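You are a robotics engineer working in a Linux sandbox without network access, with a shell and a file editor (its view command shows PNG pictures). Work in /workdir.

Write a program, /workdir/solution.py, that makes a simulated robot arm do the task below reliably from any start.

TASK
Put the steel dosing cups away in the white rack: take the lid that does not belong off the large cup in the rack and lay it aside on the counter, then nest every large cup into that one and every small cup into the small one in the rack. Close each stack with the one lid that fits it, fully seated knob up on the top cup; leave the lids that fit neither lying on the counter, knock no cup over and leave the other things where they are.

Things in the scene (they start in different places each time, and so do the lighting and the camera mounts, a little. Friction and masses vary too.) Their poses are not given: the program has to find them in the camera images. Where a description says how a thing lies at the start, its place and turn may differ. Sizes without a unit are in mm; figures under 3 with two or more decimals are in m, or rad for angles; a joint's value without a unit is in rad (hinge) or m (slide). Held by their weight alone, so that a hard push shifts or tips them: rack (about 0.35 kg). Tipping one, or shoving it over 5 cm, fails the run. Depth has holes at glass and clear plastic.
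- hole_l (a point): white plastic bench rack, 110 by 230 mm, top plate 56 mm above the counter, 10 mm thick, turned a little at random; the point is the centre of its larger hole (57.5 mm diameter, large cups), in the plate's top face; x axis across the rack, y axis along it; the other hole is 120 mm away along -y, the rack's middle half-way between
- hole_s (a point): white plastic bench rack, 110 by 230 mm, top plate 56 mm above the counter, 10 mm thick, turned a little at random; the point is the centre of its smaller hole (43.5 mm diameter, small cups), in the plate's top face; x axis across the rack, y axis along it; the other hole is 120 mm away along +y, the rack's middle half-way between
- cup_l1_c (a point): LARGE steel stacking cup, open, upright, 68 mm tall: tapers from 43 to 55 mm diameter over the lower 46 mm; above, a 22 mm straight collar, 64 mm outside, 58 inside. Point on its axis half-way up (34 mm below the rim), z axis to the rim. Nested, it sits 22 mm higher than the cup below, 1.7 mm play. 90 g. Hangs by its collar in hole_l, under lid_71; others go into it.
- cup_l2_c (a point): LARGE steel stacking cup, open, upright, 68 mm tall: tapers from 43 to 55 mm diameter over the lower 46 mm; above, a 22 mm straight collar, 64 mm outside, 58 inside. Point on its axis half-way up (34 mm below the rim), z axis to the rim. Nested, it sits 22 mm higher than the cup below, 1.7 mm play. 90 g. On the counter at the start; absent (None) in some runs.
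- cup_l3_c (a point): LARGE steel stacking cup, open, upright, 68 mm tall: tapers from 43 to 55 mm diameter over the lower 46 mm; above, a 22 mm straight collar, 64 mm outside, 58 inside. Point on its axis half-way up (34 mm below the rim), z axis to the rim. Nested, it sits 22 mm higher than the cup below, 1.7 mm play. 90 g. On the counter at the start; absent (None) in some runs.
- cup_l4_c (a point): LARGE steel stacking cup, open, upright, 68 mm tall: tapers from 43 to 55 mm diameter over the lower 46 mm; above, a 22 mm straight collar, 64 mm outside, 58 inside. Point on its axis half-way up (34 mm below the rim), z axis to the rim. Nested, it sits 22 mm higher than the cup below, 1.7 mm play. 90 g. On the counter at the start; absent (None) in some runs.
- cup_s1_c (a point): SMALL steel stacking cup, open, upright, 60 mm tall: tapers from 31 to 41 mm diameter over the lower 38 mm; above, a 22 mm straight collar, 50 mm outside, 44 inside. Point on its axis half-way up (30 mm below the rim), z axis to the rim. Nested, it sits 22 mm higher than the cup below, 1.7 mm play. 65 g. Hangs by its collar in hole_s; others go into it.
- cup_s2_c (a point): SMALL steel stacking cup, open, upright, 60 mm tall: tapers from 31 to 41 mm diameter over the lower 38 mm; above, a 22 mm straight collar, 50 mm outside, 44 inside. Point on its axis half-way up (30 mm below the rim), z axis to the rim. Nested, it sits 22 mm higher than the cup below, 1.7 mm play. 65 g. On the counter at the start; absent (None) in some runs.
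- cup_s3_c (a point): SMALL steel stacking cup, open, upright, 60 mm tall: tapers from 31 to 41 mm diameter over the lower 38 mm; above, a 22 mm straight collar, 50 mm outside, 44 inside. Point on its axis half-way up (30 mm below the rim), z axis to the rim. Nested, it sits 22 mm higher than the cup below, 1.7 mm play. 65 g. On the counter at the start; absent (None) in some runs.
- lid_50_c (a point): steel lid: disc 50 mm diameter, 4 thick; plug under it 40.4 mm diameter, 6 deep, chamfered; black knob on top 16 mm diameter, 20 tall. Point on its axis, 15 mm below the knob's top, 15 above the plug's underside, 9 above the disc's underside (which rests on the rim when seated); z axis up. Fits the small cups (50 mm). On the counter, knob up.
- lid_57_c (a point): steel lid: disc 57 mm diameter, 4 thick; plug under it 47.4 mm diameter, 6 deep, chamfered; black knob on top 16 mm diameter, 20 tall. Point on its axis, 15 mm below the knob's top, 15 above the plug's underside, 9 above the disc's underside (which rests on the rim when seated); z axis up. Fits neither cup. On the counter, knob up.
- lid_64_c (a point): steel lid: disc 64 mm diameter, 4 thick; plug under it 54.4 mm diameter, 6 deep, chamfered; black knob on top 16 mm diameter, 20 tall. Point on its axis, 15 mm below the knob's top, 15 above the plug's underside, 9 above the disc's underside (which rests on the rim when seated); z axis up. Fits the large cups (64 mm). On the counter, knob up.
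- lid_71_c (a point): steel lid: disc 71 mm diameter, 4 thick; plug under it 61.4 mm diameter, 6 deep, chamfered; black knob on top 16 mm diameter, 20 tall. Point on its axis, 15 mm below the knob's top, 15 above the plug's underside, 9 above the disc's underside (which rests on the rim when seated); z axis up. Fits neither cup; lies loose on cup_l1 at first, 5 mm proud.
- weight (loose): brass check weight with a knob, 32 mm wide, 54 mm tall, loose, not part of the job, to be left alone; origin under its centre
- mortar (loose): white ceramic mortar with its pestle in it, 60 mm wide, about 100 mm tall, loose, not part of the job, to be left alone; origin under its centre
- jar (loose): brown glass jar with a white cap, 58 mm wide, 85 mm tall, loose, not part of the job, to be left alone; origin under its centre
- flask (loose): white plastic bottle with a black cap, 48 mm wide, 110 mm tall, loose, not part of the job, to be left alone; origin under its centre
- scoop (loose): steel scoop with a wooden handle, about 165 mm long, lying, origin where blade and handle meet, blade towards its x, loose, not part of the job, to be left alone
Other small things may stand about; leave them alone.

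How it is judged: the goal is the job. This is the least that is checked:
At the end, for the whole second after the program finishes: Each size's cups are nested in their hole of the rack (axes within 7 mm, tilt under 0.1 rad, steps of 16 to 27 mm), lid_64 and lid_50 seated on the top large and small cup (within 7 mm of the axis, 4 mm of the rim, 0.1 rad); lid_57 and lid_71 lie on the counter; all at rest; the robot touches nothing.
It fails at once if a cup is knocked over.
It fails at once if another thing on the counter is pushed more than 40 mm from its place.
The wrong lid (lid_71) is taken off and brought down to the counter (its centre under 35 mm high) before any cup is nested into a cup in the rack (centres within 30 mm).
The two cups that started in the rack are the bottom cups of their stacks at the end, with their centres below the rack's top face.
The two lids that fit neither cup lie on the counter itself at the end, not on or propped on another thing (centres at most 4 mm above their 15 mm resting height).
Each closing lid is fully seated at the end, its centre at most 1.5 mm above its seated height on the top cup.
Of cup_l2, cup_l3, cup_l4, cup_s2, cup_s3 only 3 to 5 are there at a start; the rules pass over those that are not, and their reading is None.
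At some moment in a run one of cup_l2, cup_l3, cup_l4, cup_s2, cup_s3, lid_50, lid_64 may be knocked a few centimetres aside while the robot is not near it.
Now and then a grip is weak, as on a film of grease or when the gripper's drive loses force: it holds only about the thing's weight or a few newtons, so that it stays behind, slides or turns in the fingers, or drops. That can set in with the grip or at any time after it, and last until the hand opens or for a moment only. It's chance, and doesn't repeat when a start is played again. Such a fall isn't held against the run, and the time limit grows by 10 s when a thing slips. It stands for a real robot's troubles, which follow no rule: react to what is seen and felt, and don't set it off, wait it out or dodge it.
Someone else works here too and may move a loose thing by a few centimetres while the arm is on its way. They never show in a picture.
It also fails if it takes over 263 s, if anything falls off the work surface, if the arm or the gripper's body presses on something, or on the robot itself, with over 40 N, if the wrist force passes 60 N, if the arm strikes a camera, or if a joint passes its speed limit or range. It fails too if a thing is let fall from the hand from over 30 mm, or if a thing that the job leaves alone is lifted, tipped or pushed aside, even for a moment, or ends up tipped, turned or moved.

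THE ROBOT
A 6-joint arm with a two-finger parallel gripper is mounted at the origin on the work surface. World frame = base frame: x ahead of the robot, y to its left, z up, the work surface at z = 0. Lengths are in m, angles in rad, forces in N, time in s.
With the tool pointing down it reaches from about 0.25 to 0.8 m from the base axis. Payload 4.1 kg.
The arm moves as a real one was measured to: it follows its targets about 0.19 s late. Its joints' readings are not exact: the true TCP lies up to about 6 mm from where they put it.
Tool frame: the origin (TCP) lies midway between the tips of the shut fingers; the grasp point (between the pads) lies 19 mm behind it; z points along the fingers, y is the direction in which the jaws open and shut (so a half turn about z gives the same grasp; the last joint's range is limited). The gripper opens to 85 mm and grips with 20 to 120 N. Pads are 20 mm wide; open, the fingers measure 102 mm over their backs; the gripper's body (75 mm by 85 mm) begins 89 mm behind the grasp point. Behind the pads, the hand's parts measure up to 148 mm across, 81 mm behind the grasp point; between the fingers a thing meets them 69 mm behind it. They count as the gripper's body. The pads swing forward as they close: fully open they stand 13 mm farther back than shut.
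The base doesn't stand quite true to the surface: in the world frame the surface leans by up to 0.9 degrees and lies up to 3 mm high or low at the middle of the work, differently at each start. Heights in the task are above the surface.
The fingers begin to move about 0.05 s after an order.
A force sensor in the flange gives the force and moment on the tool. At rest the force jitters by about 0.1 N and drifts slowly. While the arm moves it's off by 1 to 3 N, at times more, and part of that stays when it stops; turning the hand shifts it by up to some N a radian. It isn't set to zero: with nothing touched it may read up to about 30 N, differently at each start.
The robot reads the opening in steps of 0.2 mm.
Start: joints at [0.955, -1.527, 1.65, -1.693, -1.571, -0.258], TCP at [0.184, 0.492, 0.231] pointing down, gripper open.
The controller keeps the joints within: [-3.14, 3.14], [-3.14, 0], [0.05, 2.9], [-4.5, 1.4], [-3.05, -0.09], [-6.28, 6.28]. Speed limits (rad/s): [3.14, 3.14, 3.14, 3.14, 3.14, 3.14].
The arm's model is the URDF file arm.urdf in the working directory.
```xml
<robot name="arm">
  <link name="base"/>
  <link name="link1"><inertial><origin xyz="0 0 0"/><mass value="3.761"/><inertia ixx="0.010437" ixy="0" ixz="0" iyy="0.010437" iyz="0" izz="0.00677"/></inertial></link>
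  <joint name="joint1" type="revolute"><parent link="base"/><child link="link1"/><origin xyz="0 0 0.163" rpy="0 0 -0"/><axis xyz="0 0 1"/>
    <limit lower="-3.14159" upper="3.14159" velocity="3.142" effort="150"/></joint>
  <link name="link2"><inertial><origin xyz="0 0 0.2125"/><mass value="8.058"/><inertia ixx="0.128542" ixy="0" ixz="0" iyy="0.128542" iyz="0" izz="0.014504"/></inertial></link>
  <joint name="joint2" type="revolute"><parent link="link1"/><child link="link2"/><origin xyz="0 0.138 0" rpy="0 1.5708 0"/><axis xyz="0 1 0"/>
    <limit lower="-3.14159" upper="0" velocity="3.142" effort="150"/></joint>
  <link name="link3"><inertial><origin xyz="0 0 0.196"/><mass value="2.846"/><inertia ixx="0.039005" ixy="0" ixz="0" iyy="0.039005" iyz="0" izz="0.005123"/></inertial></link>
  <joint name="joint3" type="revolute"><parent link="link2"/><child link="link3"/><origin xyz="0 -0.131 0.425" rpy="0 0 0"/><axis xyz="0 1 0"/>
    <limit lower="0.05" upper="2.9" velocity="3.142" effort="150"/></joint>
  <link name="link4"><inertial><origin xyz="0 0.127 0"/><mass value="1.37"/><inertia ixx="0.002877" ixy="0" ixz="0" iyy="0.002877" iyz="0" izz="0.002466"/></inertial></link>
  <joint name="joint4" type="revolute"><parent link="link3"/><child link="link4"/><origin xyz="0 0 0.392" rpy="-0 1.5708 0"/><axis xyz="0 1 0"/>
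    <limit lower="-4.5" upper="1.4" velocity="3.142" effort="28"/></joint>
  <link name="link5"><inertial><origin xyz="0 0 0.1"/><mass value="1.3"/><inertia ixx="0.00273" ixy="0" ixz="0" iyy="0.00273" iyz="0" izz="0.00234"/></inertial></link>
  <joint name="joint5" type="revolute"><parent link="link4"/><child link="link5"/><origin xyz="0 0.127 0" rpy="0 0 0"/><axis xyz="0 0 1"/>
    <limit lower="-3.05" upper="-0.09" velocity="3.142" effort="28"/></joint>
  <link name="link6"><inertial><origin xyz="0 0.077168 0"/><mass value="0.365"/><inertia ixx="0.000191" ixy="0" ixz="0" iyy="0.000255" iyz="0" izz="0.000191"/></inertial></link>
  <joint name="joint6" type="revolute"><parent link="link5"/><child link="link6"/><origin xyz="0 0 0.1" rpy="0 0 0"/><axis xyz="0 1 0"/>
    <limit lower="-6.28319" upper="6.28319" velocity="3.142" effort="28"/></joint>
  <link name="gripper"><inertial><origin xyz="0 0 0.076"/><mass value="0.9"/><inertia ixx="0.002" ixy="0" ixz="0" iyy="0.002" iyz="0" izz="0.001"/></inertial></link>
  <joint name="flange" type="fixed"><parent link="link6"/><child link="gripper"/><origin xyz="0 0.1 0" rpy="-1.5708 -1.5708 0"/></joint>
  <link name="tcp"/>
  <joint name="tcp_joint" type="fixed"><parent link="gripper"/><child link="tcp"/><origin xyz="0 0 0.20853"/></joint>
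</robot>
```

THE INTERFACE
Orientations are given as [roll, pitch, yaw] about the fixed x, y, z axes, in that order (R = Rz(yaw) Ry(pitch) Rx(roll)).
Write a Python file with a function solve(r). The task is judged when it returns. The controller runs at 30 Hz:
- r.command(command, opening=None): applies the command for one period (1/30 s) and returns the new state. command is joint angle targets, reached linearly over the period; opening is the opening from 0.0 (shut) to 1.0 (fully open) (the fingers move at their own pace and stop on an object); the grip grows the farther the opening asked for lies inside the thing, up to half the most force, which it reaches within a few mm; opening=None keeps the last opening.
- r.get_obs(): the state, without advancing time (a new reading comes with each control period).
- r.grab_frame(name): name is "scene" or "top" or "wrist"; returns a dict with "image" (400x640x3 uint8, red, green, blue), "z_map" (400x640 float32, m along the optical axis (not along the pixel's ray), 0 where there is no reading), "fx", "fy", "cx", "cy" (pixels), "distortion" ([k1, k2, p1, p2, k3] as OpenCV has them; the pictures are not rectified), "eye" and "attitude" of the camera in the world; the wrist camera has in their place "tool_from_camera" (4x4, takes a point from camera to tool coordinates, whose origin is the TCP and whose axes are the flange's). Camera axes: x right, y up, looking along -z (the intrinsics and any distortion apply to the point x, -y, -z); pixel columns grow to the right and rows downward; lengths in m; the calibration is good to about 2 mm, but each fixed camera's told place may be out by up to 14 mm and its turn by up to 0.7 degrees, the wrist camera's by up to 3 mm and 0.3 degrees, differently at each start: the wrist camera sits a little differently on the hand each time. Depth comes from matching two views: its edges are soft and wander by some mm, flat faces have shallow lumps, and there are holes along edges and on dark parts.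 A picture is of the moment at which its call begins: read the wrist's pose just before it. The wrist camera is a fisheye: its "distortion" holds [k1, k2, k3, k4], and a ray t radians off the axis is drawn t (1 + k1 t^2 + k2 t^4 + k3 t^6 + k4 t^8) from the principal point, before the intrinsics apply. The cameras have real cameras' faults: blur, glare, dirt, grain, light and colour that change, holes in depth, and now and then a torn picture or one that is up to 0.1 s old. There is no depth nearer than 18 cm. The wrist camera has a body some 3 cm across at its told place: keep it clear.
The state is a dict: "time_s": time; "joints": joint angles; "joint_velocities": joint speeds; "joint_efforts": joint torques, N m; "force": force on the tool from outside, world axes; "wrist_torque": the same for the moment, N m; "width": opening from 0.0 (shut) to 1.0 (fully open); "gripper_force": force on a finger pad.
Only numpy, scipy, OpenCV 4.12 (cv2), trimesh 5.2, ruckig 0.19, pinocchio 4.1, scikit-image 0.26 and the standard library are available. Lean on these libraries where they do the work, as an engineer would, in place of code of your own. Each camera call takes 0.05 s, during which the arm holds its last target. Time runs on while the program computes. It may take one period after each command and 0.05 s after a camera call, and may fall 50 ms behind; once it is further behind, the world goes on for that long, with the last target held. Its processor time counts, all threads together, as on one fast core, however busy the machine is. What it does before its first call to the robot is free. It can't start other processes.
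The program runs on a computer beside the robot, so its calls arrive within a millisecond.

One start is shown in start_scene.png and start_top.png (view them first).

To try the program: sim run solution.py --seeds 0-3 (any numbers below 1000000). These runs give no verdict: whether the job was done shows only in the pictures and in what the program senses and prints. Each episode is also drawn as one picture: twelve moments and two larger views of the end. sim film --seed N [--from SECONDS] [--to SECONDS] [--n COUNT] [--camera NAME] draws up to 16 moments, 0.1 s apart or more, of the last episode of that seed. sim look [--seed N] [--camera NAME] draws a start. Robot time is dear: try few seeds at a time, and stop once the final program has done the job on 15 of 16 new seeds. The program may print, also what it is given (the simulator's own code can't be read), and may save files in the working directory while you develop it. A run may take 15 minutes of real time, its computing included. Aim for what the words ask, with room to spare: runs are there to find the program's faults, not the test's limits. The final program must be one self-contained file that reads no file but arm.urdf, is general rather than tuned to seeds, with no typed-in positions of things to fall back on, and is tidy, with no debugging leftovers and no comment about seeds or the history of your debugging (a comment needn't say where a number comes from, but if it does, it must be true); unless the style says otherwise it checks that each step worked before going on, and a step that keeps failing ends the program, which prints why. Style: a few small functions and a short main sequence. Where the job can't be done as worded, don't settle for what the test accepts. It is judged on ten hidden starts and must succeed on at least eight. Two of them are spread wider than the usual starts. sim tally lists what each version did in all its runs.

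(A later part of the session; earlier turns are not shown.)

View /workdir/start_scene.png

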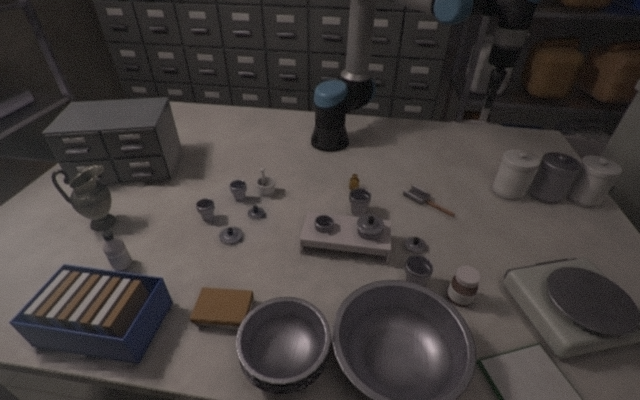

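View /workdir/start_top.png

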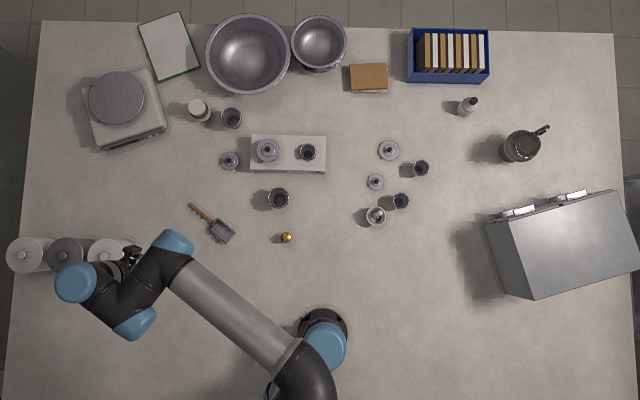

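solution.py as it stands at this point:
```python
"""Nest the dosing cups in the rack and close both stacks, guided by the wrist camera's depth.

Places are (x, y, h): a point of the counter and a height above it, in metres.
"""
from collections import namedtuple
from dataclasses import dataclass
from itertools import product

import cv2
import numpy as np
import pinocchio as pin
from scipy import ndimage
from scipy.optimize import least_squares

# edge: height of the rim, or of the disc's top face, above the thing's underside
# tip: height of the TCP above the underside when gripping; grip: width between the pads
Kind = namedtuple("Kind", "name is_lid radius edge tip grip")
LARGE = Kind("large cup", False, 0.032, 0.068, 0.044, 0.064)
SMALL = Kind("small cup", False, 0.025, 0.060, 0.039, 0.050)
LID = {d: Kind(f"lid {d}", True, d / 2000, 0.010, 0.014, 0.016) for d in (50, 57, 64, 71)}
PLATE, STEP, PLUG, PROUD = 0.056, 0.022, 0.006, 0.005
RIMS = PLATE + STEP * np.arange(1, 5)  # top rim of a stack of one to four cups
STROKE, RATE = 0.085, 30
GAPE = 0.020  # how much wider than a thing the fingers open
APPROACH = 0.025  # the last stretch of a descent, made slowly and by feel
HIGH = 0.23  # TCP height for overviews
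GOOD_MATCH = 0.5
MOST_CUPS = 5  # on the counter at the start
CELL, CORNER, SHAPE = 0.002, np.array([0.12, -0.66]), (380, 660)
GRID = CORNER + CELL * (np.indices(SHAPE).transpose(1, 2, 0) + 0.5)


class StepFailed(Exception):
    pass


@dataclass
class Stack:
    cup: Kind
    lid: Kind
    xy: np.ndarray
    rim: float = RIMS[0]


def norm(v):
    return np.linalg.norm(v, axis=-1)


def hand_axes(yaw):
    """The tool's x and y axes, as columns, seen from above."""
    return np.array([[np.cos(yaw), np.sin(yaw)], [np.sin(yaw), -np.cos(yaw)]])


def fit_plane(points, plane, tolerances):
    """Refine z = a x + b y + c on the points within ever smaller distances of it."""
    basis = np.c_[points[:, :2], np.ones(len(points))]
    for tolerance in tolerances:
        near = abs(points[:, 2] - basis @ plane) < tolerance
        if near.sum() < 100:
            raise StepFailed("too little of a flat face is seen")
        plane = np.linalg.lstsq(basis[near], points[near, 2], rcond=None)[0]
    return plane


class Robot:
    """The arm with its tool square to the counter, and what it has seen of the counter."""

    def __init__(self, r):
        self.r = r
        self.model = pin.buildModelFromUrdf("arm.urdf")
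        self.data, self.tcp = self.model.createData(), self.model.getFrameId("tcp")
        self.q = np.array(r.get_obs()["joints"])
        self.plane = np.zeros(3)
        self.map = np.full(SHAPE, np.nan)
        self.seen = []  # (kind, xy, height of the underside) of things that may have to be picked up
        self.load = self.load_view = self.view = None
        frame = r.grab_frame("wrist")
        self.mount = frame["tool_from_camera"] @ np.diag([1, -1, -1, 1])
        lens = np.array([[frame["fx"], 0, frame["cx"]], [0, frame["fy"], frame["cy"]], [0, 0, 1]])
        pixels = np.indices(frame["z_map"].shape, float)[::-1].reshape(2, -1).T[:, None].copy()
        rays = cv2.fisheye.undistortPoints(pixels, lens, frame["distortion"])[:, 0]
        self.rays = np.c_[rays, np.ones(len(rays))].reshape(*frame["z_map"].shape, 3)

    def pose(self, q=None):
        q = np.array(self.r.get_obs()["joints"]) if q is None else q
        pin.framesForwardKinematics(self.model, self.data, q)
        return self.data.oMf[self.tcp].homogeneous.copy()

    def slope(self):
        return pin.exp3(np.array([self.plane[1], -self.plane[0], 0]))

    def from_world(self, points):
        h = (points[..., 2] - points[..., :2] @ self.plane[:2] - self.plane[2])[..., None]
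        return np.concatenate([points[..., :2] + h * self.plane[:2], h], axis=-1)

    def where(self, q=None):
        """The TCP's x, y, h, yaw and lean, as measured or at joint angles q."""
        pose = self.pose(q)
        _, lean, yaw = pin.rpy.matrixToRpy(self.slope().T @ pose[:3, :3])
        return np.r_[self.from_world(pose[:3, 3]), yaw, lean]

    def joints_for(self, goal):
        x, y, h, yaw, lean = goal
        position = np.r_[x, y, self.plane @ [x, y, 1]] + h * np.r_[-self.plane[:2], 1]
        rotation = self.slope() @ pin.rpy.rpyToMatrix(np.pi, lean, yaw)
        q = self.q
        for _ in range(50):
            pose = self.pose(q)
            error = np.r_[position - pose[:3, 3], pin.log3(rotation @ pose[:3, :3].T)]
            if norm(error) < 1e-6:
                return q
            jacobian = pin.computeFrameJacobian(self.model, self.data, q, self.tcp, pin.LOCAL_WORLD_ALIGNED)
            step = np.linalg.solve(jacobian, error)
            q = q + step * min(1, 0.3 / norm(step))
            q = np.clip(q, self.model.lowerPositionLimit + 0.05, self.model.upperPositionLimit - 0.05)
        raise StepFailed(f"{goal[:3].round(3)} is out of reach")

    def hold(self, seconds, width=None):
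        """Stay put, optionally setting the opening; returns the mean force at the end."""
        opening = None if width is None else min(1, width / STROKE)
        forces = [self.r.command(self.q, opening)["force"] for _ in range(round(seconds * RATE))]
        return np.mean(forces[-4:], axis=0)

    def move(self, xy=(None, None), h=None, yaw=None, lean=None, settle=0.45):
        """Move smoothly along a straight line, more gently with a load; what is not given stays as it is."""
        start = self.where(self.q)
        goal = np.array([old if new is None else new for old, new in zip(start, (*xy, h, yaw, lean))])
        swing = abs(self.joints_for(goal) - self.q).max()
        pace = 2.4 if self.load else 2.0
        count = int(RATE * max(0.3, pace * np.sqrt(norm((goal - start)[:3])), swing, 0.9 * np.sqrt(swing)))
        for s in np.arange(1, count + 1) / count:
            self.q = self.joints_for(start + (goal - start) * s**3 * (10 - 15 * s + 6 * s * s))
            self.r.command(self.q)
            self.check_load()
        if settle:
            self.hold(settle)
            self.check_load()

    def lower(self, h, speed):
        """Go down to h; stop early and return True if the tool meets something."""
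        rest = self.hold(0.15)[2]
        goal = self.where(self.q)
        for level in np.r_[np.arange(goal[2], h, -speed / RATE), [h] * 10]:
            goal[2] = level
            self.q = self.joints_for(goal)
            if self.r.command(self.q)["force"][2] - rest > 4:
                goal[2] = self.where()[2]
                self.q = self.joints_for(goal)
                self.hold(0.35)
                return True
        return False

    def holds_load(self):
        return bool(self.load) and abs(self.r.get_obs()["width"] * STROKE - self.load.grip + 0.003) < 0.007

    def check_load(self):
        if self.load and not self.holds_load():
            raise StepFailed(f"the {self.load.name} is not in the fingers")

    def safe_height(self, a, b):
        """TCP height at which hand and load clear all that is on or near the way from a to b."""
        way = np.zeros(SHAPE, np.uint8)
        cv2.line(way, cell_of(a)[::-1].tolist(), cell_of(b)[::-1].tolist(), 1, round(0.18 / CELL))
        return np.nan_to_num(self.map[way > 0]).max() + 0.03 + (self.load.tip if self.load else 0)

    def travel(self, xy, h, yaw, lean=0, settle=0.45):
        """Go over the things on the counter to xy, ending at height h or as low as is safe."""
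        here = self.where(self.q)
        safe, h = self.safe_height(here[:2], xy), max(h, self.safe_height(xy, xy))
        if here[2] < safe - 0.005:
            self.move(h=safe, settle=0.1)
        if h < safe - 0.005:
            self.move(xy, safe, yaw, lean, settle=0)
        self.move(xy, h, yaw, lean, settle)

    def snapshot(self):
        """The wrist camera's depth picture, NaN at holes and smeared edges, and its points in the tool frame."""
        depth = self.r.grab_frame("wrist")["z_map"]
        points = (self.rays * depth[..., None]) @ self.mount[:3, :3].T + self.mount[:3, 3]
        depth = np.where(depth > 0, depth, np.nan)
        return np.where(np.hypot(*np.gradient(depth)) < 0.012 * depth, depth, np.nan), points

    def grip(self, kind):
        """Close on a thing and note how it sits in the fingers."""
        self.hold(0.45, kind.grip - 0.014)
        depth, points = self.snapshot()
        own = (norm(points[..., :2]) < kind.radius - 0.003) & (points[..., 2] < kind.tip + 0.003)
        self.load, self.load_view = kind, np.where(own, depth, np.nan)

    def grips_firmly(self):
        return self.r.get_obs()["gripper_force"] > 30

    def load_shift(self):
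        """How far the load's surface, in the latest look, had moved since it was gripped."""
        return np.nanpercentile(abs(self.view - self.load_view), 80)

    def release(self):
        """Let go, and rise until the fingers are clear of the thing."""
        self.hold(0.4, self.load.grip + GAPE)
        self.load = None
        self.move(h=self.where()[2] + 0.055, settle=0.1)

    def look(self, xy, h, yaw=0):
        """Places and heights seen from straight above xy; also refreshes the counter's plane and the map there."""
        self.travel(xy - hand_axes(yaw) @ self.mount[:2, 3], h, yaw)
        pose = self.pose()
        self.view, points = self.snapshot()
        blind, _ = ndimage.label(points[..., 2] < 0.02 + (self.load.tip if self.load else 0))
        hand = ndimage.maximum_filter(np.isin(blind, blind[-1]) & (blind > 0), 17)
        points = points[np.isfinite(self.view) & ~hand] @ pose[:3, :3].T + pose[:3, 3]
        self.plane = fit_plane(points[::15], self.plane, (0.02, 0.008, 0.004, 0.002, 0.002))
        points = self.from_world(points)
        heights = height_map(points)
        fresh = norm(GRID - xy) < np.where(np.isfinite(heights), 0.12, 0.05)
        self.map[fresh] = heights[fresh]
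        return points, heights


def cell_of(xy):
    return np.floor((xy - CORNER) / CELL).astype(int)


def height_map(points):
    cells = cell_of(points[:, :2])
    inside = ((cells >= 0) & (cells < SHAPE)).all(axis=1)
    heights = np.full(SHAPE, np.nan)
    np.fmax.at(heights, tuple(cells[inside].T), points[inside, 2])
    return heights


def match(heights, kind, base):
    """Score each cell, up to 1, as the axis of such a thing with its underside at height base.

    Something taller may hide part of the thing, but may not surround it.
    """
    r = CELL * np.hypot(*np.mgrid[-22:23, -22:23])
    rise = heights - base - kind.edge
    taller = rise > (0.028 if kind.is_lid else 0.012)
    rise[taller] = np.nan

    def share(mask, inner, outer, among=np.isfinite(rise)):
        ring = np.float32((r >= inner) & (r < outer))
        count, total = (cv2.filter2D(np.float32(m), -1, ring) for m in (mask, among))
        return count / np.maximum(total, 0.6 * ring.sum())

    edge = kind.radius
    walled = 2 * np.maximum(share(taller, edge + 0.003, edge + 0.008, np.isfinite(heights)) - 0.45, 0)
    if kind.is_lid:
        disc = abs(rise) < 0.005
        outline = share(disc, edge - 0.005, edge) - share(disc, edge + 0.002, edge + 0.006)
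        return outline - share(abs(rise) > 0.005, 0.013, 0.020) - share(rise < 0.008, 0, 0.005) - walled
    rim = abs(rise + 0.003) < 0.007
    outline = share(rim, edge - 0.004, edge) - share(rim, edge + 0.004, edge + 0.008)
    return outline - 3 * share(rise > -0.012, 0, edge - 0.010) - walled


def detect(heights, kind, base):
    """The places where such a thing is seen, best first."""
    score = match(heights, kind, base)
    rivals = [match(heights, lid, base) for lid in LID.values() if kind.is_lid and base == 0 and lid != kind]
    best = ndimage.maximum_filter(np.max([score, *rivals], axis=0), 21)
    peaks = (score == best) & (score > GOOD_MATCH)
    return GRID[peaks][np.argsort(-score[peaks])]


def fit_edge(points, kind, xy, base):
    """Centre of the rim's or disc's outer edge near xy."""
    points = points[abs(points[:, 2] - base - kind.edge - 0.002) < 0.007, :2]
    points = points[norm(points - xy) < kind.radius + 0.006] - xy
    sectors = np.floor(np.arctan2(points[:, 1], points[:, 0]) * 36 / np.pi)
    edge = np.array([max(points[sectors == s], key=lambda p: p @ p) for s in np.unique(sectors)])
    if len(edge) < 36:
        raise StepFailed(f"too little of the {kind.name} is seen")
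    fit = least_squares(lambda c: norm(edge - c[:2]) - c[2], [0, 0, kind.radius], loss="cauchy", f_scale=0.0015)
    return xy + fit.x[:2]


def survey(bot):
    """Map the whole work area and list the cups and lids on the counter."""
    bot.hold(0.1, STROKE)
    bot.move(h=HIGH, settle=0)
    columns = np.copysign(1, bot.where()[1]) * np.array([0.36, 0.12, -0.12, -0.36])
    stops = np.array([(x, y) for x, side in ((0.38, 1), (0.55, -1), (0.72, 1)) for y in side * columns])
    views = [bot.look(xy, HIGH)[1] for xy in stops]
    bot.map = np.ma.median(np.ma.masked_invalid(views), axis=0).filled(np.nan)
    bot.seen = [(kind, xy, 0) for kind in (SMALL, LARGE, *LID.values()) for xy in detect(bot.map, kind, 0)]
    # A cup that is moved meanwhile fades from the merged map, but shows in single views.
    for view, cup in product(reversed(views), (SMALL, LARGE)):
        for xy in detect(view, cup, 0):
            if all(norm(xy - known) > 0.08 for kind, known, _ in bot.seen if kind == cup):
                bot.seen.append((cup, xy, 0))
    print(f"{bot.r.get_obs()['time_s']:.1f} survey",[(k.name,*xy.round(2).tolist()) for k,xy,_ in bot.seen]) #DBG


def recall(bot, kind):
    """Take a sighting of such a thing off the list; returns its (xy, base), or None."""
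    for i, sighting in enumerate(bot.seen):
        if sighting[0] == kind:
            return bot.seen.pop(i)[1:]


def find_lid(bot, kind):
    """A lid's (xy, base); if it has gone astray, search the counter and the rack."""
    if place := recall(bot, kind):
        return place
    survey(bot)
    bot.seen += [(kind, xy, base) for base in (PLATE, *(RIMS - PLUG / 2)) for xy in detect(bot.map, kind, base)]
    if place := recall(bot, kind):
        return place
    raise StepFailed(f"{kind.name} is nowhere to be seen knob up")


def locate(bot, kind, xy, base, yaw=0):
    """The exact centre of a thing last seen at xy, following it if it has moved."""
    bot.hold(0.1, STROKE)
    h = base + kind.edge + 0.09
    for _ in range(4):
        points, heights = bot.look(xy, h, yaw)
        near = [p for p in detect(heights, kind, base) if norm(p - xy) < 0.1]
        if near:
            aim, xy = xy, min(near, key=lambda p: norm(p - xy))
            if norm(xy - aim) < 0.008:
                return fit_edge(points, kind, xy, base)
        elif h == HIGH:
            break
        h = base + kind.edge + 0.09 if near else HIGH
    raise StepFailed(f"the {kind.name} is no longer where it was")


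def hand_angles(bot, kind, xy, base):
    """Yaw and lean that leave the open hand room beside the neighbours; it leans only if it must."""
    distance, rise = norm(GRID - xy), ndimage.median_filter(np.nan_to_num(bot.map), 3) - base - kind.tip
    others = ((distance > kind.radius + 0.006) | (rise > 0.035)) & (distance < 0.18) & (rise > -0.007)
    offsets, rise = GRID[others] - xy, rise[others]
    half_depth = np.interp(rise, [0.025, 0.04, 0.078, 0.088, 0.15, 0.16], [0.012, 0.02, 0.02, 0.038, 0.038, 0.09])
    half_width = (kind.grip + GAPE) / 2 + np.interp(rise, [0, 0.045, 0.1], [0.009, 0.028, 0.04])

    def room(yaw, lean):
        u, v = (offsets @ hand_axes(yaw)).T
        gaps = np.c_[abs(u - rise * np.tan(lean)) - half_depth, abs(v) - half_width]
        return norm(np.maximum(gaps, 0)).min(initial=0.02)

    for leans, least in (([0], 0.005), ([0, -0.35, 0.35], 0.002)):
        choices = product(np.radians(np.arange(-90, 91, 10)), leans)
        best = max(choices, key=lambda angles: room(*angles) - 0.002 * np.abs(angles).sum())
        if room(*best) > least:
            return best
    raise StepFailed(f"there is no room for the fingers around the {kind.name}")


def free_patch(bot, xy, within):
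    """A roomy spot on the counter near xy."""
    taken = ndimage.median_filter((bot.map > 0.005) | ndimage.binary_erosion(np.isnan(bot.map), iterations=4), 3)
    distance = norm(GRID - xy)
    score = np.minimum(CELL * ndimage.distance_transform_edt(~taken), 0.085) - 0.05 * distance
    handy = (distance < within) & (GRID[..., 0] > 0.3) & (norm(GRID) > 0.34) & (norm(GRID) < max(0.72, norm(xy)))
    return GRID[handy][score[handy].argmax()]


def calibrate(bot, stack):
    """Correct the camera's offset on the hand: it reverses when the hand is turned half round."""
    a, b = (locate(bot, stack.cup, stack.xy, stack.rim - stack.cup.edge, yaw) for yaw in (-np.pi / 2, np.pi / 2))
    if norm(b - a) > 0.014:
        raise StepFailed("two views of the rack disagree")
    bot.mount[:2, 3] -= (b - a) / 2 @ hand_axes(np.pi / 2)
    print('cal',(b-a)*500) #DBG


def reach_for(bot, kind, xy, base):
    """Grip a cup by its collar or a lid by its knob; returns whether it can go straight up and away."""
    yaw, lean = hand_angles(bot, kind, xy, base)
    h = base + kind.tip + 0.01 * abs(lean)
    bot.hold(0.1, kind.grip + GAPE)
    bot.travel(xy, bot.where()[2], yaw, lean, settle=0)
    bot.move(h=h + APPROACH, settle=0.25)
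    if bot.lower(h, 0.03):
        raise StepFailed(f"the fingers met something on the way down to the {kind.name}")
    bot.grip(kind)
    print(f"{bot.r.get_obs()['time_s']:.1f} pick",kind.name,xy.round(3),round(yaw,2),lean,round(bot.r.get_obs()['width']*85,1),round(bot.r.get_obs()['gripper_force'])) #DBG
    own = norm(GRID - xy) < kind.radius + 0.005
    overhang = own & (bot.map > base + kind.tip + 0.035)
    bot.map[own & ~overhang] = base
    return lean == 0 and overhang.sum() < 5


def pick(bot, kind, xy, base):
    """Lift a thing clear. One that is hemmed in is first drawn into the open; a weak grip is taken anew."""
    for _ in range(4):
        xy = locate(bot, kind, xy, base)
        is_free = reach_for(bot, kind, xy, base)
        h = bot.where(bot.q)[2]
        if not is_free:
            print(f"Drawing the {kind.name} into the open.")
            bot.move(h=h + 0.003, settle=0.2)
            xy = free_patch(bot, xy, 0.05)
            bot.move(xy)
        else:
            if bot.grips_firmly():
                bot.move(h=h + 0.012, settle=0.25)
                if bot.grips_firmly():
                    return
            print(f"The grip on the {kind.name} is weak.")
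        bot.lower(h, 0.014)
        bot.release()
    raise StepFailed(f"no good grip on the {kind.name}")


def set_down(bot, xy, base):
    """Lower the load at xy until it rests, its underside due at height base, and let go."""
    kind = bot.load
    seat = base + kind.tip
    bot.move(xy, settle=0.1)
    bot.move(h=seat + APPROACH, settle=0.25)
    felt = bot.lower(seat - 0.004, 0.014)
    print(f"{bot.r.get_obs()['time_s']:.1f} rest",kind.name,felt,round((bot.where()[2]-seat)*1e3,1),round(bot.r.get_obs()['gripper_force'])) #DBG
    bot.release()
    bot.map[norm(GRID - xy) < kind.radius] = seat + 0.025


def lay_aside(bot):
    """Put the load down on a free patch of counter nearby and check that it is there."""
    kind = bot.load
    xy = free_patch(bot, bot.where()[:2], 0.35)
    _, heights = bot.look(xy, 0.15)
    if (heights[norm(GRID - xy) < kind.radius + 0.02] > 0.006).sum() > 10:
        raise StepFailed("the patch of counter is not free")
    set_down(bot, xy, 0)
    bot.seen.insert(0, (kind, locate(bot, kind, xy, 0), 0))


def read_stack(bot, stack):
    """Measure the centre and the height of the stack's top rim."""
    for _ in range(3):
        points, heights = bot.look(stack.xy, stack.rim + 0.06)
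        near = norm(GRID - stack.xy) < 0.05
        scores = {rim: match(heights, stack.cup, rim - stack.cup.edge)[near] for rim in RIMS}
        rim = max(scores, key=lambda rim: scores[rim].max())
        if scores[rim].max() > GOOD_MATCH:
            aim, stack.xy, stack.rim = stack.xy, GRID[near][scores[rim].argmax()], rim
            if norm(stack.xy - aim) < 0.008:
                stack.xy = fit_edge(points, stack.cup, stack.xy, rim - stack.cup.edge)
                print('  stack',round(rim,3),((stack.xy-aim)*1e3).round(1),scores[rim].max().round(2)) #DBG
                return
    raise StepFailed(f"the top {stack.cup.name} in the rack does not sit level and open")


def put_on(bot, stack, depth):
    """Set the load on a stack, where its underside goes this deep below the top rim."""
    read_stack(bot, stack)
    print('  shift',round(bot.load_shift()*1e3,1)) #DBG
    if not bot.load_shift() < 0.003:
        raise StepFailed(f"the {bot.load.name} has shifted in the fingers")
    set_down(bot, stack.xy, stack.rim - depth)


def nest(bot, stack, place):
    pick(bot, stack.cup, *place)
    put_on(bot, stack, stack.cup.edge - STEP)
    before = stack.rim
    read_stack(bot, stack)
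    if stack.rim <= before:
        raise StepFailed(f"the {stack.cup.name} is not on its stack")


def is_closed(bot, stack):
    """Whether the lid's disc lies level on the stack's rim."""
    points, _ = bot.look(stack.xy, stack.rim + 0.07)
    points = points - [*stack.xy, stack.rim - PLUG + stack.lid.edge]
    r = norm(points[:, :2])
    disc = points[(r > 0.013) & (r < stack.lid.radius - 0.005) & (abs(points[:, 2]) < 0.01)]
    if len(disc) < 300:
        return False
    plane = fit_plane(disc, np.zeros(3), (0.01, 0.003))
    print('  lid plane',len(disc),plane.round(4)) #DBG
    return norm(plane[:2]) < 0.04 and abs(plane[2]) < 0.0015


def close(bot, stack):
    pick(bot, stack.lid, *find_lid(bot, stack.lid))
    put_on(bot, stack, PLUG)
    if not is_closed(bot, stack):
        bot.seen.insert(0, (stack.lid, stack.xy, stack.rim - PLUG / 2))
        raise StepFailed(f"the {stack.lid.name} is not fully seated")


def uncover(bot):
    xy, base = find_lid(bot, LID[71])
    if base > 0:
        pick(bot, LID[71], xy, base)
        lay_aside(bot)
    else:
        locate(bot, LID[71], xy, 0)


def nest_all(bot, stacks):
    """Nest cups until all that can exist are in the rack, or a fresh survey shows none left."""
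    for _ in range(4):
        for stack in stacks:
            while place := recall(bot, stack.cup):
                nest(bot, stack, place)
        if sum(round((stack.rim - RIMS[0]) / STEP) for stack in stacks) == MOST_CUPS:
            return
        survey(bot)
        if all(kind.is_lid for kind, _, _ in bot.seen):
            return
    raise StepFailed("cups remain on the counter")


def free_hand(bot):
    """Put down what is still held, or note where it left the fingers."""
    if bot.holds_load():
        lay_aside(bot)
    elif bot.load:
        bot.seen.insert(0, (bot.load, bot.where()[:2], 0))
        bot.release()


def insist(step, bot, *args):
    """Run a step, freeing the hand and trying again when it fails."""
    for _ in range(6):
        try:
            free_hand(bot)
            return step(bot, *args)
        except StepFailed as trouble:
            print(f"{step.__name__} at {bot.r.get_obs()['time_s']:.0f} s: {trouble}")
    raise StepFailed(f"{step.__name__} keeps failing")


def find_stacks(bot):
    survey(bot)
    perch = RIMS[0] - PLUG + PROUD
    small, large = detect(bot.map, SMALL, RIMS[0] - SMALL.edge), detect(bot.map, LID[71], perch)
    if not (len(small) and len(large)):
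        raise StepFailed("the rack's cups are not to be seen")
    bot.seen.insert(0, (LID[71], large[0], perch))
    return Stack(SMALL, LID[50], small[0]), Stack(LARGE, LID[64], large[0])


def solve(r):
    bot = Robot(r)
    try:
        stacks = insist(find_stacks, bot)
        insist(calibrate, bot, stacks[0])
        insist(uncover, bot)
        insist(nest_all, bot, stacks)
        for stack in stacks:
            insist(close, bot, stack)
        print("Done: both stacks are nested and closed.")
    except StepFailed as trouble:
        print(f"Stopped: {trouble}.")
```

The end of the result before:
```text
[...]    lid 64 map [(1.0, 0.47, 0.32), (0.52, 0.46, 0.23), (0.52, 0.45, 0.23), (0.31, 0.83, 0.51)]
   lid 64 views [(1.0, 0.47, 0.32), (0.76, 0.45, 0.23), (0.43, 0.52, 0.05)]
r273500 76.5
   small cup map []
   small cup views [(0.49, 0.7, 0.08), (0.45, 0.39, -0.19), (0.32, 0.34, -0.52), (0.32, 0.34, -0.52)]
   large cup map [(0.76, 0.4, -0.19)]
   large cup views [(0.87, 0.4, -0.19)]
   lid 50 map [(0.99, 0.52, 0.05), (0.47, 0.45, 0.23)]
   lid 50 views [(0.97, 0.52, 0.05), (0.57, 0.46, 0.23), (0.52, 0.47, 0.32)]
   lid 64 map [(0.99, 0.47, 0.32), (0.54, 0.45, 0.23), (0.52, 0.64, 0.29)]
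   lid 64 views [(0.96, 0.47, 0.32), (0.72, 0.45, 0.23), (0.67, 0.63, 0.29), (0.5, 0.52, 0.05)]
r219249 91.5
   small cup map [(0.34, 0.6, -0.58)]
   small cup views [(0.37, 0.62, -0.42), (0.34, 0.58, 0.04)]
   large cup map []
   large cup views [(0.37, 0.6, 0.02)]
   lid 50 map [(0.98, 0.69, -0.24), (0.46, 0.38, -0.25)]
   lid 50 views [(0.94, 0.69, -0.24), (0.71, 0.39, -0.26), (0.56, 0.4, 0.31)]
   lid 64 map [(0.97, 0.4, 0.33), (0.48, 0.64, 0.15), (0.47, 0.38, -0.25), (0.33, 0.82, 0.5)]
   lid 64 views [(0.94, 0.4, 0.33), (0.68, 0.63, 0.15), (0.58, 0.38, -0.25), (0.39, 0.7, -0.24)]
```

```bash
cd /workdir; cat > ed.py <<'E'
s=open('solution.py').read()
def sub(a,b,new):
    global s
    i=s.index(a); j=s.index(b,i) if b else len(s); s=s[:i]+new+s[j:]
def rep(a,b):
    global s
    assert a in s,a; s=s.replace(a,b)
def save(): open('solution.py','w').write(s)
E
python3 - <<'E'
from ed import *
sub("def detect","def fit_edge",'''def detect(views, kinds, base):
    """Sightings in some height maps, best first; where kinds compete for a spot, the best match wins."""
    scores = np.array([np.max([match(heights, kind, base) for heights in views], axis=0) for kind in kinds])
    peaks = (scores == ndimage.maximum_filter(scores.max(axis=0), 21)) & (scores > GOOD_MATCH)
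    return [Sighting(kinds[k], GRID[i, j], base) for k, i, j in np.argwhere(peaks)[np.argsort(-scores[peaks])]]


''')
rep("PLATE, STEP,",'KINDS = [SMALL, LARGE, *LID.values()]\nSighting = namedtuple("Sighting", "kind xy base")  # base: height of the underside\n\nPLATE, STEP,')
rep("GOOD_MATCH = 0.5","GOOD_MATCH = 0.55")
rep("# (kind, xy, height of the underside) of things","# sightings of things")
rep('''    bot.hold(0.1, STROKE)
    h = base''','''    h = base''')
rep("near = [p for p in detect(heights, kind, base) if norm(p - xy) < 0.1]","seen = detect([heights], KINDS if base == 0 else [kind], base)\n        near = [thing.xy for thing in seen if thing.kind == kind and norm(thing.xy - xy) < 0.1]")
rep('''    bot.hold(0.1, STROKE)
    bot.move(h=HIGH, settle=0)
''','''    bot.move(h=HIGH, settle=0.2)
    bot.hold(0.1, STROKE)
''')
rep("list the cups and lids on the counter.","list the cups and lids on the counter; returns the single views.")
sub("    bot.seen = [(kind, xy, 0)","    print(f\"{bot.r.get_obs()['time_s']:.1f} survey","    bot.seen = detect(views, KINDS, 0)\n")
rep("in bot.seen]) #DBG\n","in bot.seen]) #DBG\n    return views\n")
sub("def recall","def locate",'''def recall(bot, kind):
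    """Take a sighting of such a thing off the list, if there is one."""
    for i, thing in enumerate(bot.seen):
        if thing.kind == kind:
            return bot.seen.pop(i)


def find_lid(bot, kind):
    """A sighting of the lid; if it has gone astray, search the counter and then the rack."""
    if thing := recall(bot, kind):
        return thing
    views = survey(bot)
    if thing := recall(bot, kind):
        return thing
    for base in (PLATE, *(RIMS - PLUG / 2)):
        if things := detect(views, [kind], base):
            return things[0]
    raise StepFailed(f"{kind.name} is nowhere to be seen knob up")


''')
rep("def pick(bot, kind, xy, base):","def pick(bot, thing):");rep("taken anew.\"\"\"\n","taken anew.\"\"\"\n    kind, xy, base = thing\n")
rep("def nest(bot, stack, place):\n    pick(bot, stack.cup, *place)","def nest(bot, stack, cup):\n    pick(bot, cup)")
rep("while place := recall(bot, stack.cup):\n                nest(bot, stack, place)","while cup := recall(bot, stack.cup):\n                nest(bot, stack, cup)")
rep("pick(bot, stack.lid, *find_lid(bot, stack.lid))","pick(bot, find_lid(bot, stack.lid))")
rep("bot.seen.insert(0, (","bot.seen.insert(0, Sighting(")
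rep("all(kind.is_lid for kind, _, _ in bot.seen)","all(thing.kind.is_lid for thing in bot.seen)")
sub("    xy, base = find_lid(bot, LID[71])","def nest_all",'''    """Bring the wrong lid down to the counter."""
    lid = find_lid(bot, LID[71])
    if lid.base > 0:
        pick(bot, lid)
        lay_aside(bot)
    else:
        locate(bot, *lid)


''')
sub("def find_stacks","def solve",'''def find_stacks(bot):
    """Find the rack's small cup, and its large cup by the wrong lid on it."""
    views = survey(bot)
    cups, lids = detect(views, [SMALL], RIMS[0] - SMALL.edge), detect(views, [LID[71]], RIMS[0] - PLUG + PROUD)
    for cup, lid in product(cups, lids):
        if abs(norm(cup.xy - lid.xy) - HOLE_GAP) < 0.012:
            bot.seen.insert(0, lid)
            return Stack(SMALL, LID[50], cup.xy), Stack(LARGE, LID[64], lid.xy)
    raise StepFailed("the rack's cups are not to be seen")


''')
rep("PLATE, STEP, PLUG, PROUD = 0.056, 0.022, 0.006, 0.005","PLATE, HOLE_GAP = 0.056, 0.120  # the rack's height and the distance between its holes\nSTEP = 0.022  # rise of a stack per cup\nPLUG, PROUD = 0.006, 0.005  # depth of a lid's plug; how much too high the wrong lid sits")
rep("([0, -0.35, 0.35], 0.002)","([0] if base > 0 else [0, -0.35, 0.35], 0.002)")
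rep("    return lean == 0 and overhang.sum() < 5","    return base > 0 or (lean == 0 and overhang.sum() < 5)")
save()
E
cat solution.py hook.py > dev.py; time sim run dev.py --seeds 10,20,21,22 | grep -v "  stack\|  shift [01]"
```

```text
seed 10: ran (165.94 s, 15.62 s of it while the program computed)
  peaks (forces smoothed over 0.04 s; joint_speed as a share of its limit): {'wrist_N': 24.42, 'joint_speed': 0.67}; upsets: ['cup_s2 knocked at 15.7 s']
  printed:
    d/r279042
    23.3 survey [('lid 57', 0.44, 0.02), ('lid 64', 0.41, -0.31), ('lid 50', 0.52, -0.47), ('large cup', 0.55, 0.37), ('small cup', 0.58, 0.17), ('large cup', 0.54, -0.3), ('large cup', 0.35, 0.29), ('small cup', 0.67, 0.25)]
    cal [-2.4359033  -3.02411236]
    36.8 pick lid 71 [ 0.581 -0.009] 0.0 0 10.6 61
    43.1 rest lid 71 True 1.3 61
    51.2 pick small cup [0.582 0.164] 0.0 0 46.0 62
      shift 2.0
    58.7 rest small cup True 0.9 62
    68.0 pick small cup [0.714 0.237] 0.17 -0.35 45.7 63
    Drawing the small cup into the open.
    76.7 pick small cup [0.665 0.227] 0.0 0 46.5 62
    84.3 rest small cup True 0.9 62
    92.3 pick large cup [0.558 0.37 ] 0.0 0 61.0 65
    99.9 rest large cup True 1.3 65
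    108.0 pick large cup [ 0.544 -0.299] 0.0 0 60.2 65
    115.8 rest large cup True 1.3 65
    123.7 pick large cup [0.355 0.291] 0.0 0 61.2 61
    131.3 rest large cup True 1.4 65
    139.6 pick lid 50 [ 0.527 -0.474] 0.0 0 10.6 61
    147.2 rest lid 50 True 0.1 61
      lid plane 1916 [-0.0023 -0.0017  0.0001]
    154.9 pick lid 64 [ 0.41  -0.308] 0.0 0 10.6 61
    162.5 rest lid 64 True 0.2 61
      lid plane 4659 [-0.0003 -0.0011  0.0002]
    Done: both stacks are nested and closed.
seed 20: ran (167.92 s, 17.38 s of it while the program computed)
  peaks (forces smoothed over 0.04 s; joint_speed as a share of its limit): {'wrist_N': 24.69, 'joint_speed': 0.59}; upsets: ['cup_l2 was moved 26 mm at 4.1 s']
  printed:
    d/r244408
    23.4 survey [('lid 50', 0.46, 0.3), ('small cup', 0.52, -0.32), ('lid 64', 0.35, -0.3), ('lid 57', 0.44, -0.42), ('large cup', 0.4, -0.04), ('small cup', 0.45, 0.48), ('large cup', 0.42, -0.05), ('large cup', 0.47, 0.03), ('large cup', 0.46, 0.17)]
    cal [-0.06092984 -2.01953657]
    37.4 pick lid 71 [0.645 0.088] 0.0 0 10.1 62
    43.9 rest lid 71 True 1.5 62
       !! weak at 53.5
    53.5 pick small cup [ 0.524 -0.315] 0.0 0 49.7 1
    The grip on the small cup is weak.
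    59.9 pick small cup [ 0.524 -0.316] 0.0 0 45.7 62
    67.2 rest small cup True 0.9 62
    75.3 pick small cup [0.452 0.482] 0.0 0 46.0 62
    83.2 rest small cup True 0.8 62
    90.8 pick large cup [ 0.405 -0.037] 0.0 0 60.2 61
    98.0 rest large cup True 1.6 65
    107.2 pick large cup [0.47  0.037] 0.0 0 60.7 61
    114.0 rest large cup True 1.6 65
    nest_all at 120 s: the large cup is no longer where it was
    125.1 pick large cup [0.462 0.168] 0.0 0 60.0 63
    132.3 rest large cup True 1.2 65
    140.6 pick lid 50 [0.459 0.296] 0.0 0 10.1 62
    148.4 rest lid 50 True 0.1 62
      lid plane 1878 [-0.0023  0.0025 -0.0003]
    156.7 pick lid 64 [ 0.352 -0.295] 0.0 0 10.1 62
    164.5 rest lid 64 True 0.1 61
      lid plane 4621 [-0.0024  0.0044 -0.0003]
    Done: both stacks are nested and closed.
seed 21: ran (154.17 s, 14.98 s of it while the program computed)
  peaks (forces smoothed over 0.04 s; joint_speed as a share of its limit): {'wrist_N': 22.56, 'joint_speed': 0.67}; upsets: ['cup_l3 knocked at 39.1 s']
  printed:
    d/r277990
    23.1 survey [('lid 50', 0.48, -0.17), ('lid 57', 0.44, -0.35), ('lid 64', 0.48, 0.07), ('small cup', 0.68, 0.16), ('large cup', 0.6, -0.3), ('large cup', 0.4, -0.14), ('small cup', 0.52, 0.26), ('large cup', 0.38, 0.26)]
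    cal [ 0.9351243  -0.14639257]
    36.5 pick lid 71 [ 0.588 -0.024] 0.0 0 10.3 62
    43.1 rest lid 71 True 1.1 62
    51.1 pick small cup [0.678 0.158] 0.0 0 46.5 62
      shift 2.1
    58.9 rest small cup True 1.0 62
    66.7 pick small cup [0.522 0.265] 0.0 0 46.2 62
    74.4 rest small cup True 1.1 62
    81.7 pick large cup [ 0.599 -0.296] 0.0 0 60.5 65
    89.6 rest large cup True 1.3 65
    98.3 pick large cup [ 0.445 -0.15 ] 0.0 0 60.2 62
    105.4 rest large cup True 1.4 65
    113.1 pick large cup [0.386 0.258] 0.0 0 60.2 62
    120.8 rest large cup True 1.5 65
    129.4 pick lid 50 [ 0.488 -0.171] 0.0 0 10.3 62
    136.0 rest lid 50 True 0.6 62
      lid plane 1853 [0.0033 0.0057 0.0004]
    143.7 pick lid 64 [0.475 0.07 ] 0.0 0 10.3 62
    150.8 rest lid 64 True 0.7 61
      lid plane 4634 [-0.0012  0.0042  0.0006]
    Done: both stacks are nested and closed.
seed 22: ran (193.67 s, 17.84 s of it while the program computed)
  peaks (forces smoothed over 0.04 s; joint_speed as a share of its limit): {'wrist_N': 19.76, 'joint_speed': 0.59}
  printed:
    d/r234170
    23.5 survey [('lid 50', 0.35, 0.24), ('lid 64', 0.38, -0.25), ('lid 57', 0.48, -0.29), ('small cup', 0.48, -0.38), ('large cup', 0.55, -0.16), ('small cup', 0.62, 0.32), ('large cup', 0.42, 0.03), ('large cup', 0.45, 0.36)]
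    cal [ 0.7126118  -1.86421143]
    37.8 pick lid 71 [0.575 0.099] 0.0 0 10.6 62
    44.1 rest lid 71 True 1.2 62
    53.2 pick small cup [ 0.477 -0.382] 0.0 0 46.2 62
      shift 2.1
    60.7 rest small cup True 0.9 62
    68.6 pick small cup [0.619 0.317] 0.0 0 46.0 62
       !! weak at 69.6
      shift 4.0
    nest_all at 72 s: the small cup has shifted in the fingers
    77.8 rest small cup True 5.1 69
       !! weak at 85.0
    85.0 pick small cup [ 0.669 -0.155] 0.0 0 49.2 10
    The grip on the small cup is weak.
    91.4 pick small cup [ 0.669 -0.154] 0.0 0 46.0 62
      shift 2.1
    98.6 rest small cup True 0.8 62
    106.0 pick large cup [ 0.553 -0.162] 0.0 0 60.7 63
    114.0 rest large cup True 1.4 65
    121.4 pick large cup [0.424 0.035] 0.0 0 60.2 62
    128.3 rest large cup True 1.3 65
    135.9 pick large cup [0.455 0.363] 0.0 0 61.0 63
    143.4 rest large cup True 1.3 65
    151.3 pick lid 50 [0.352 0.245] 0.0 0 10.6 61
       !! weak at 154.6
      shift 8.2
    close at 155 s: the lid 50 has shifted in the fingers
    160.5 rest lid 50 True 7.5 65
    168.2 pick lid 50 [ 0.428 -0.025] 0.0 0 10.6 61
    174.9 rest lid 50 True 0.6 61
      lid plane 1759 [-0.0095  0.005   0.0003]
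    182.6 pick lid 64 [ 0.38  -0.254] 0.0 0 10.6 61
    190.3 rest lid 64 True 0.4 61
      lid plane 4614 [0.0001 0.0012 0.0004]
    Done: both stacks are nested and closed.
seed 10 drawn, picture: /workdir/pics/film_16_10.png
seed 20 drawn, picture: /workdir/pics/film_16_20.png
seed 21 drawn, picture: /workdir/pics/film_16_21.png
seed 22 drawn, picture: /workdir/pics/film_16_22.png
4 run

real	12m20.279s
user	0m0.050s
sys	0m0.001s
```

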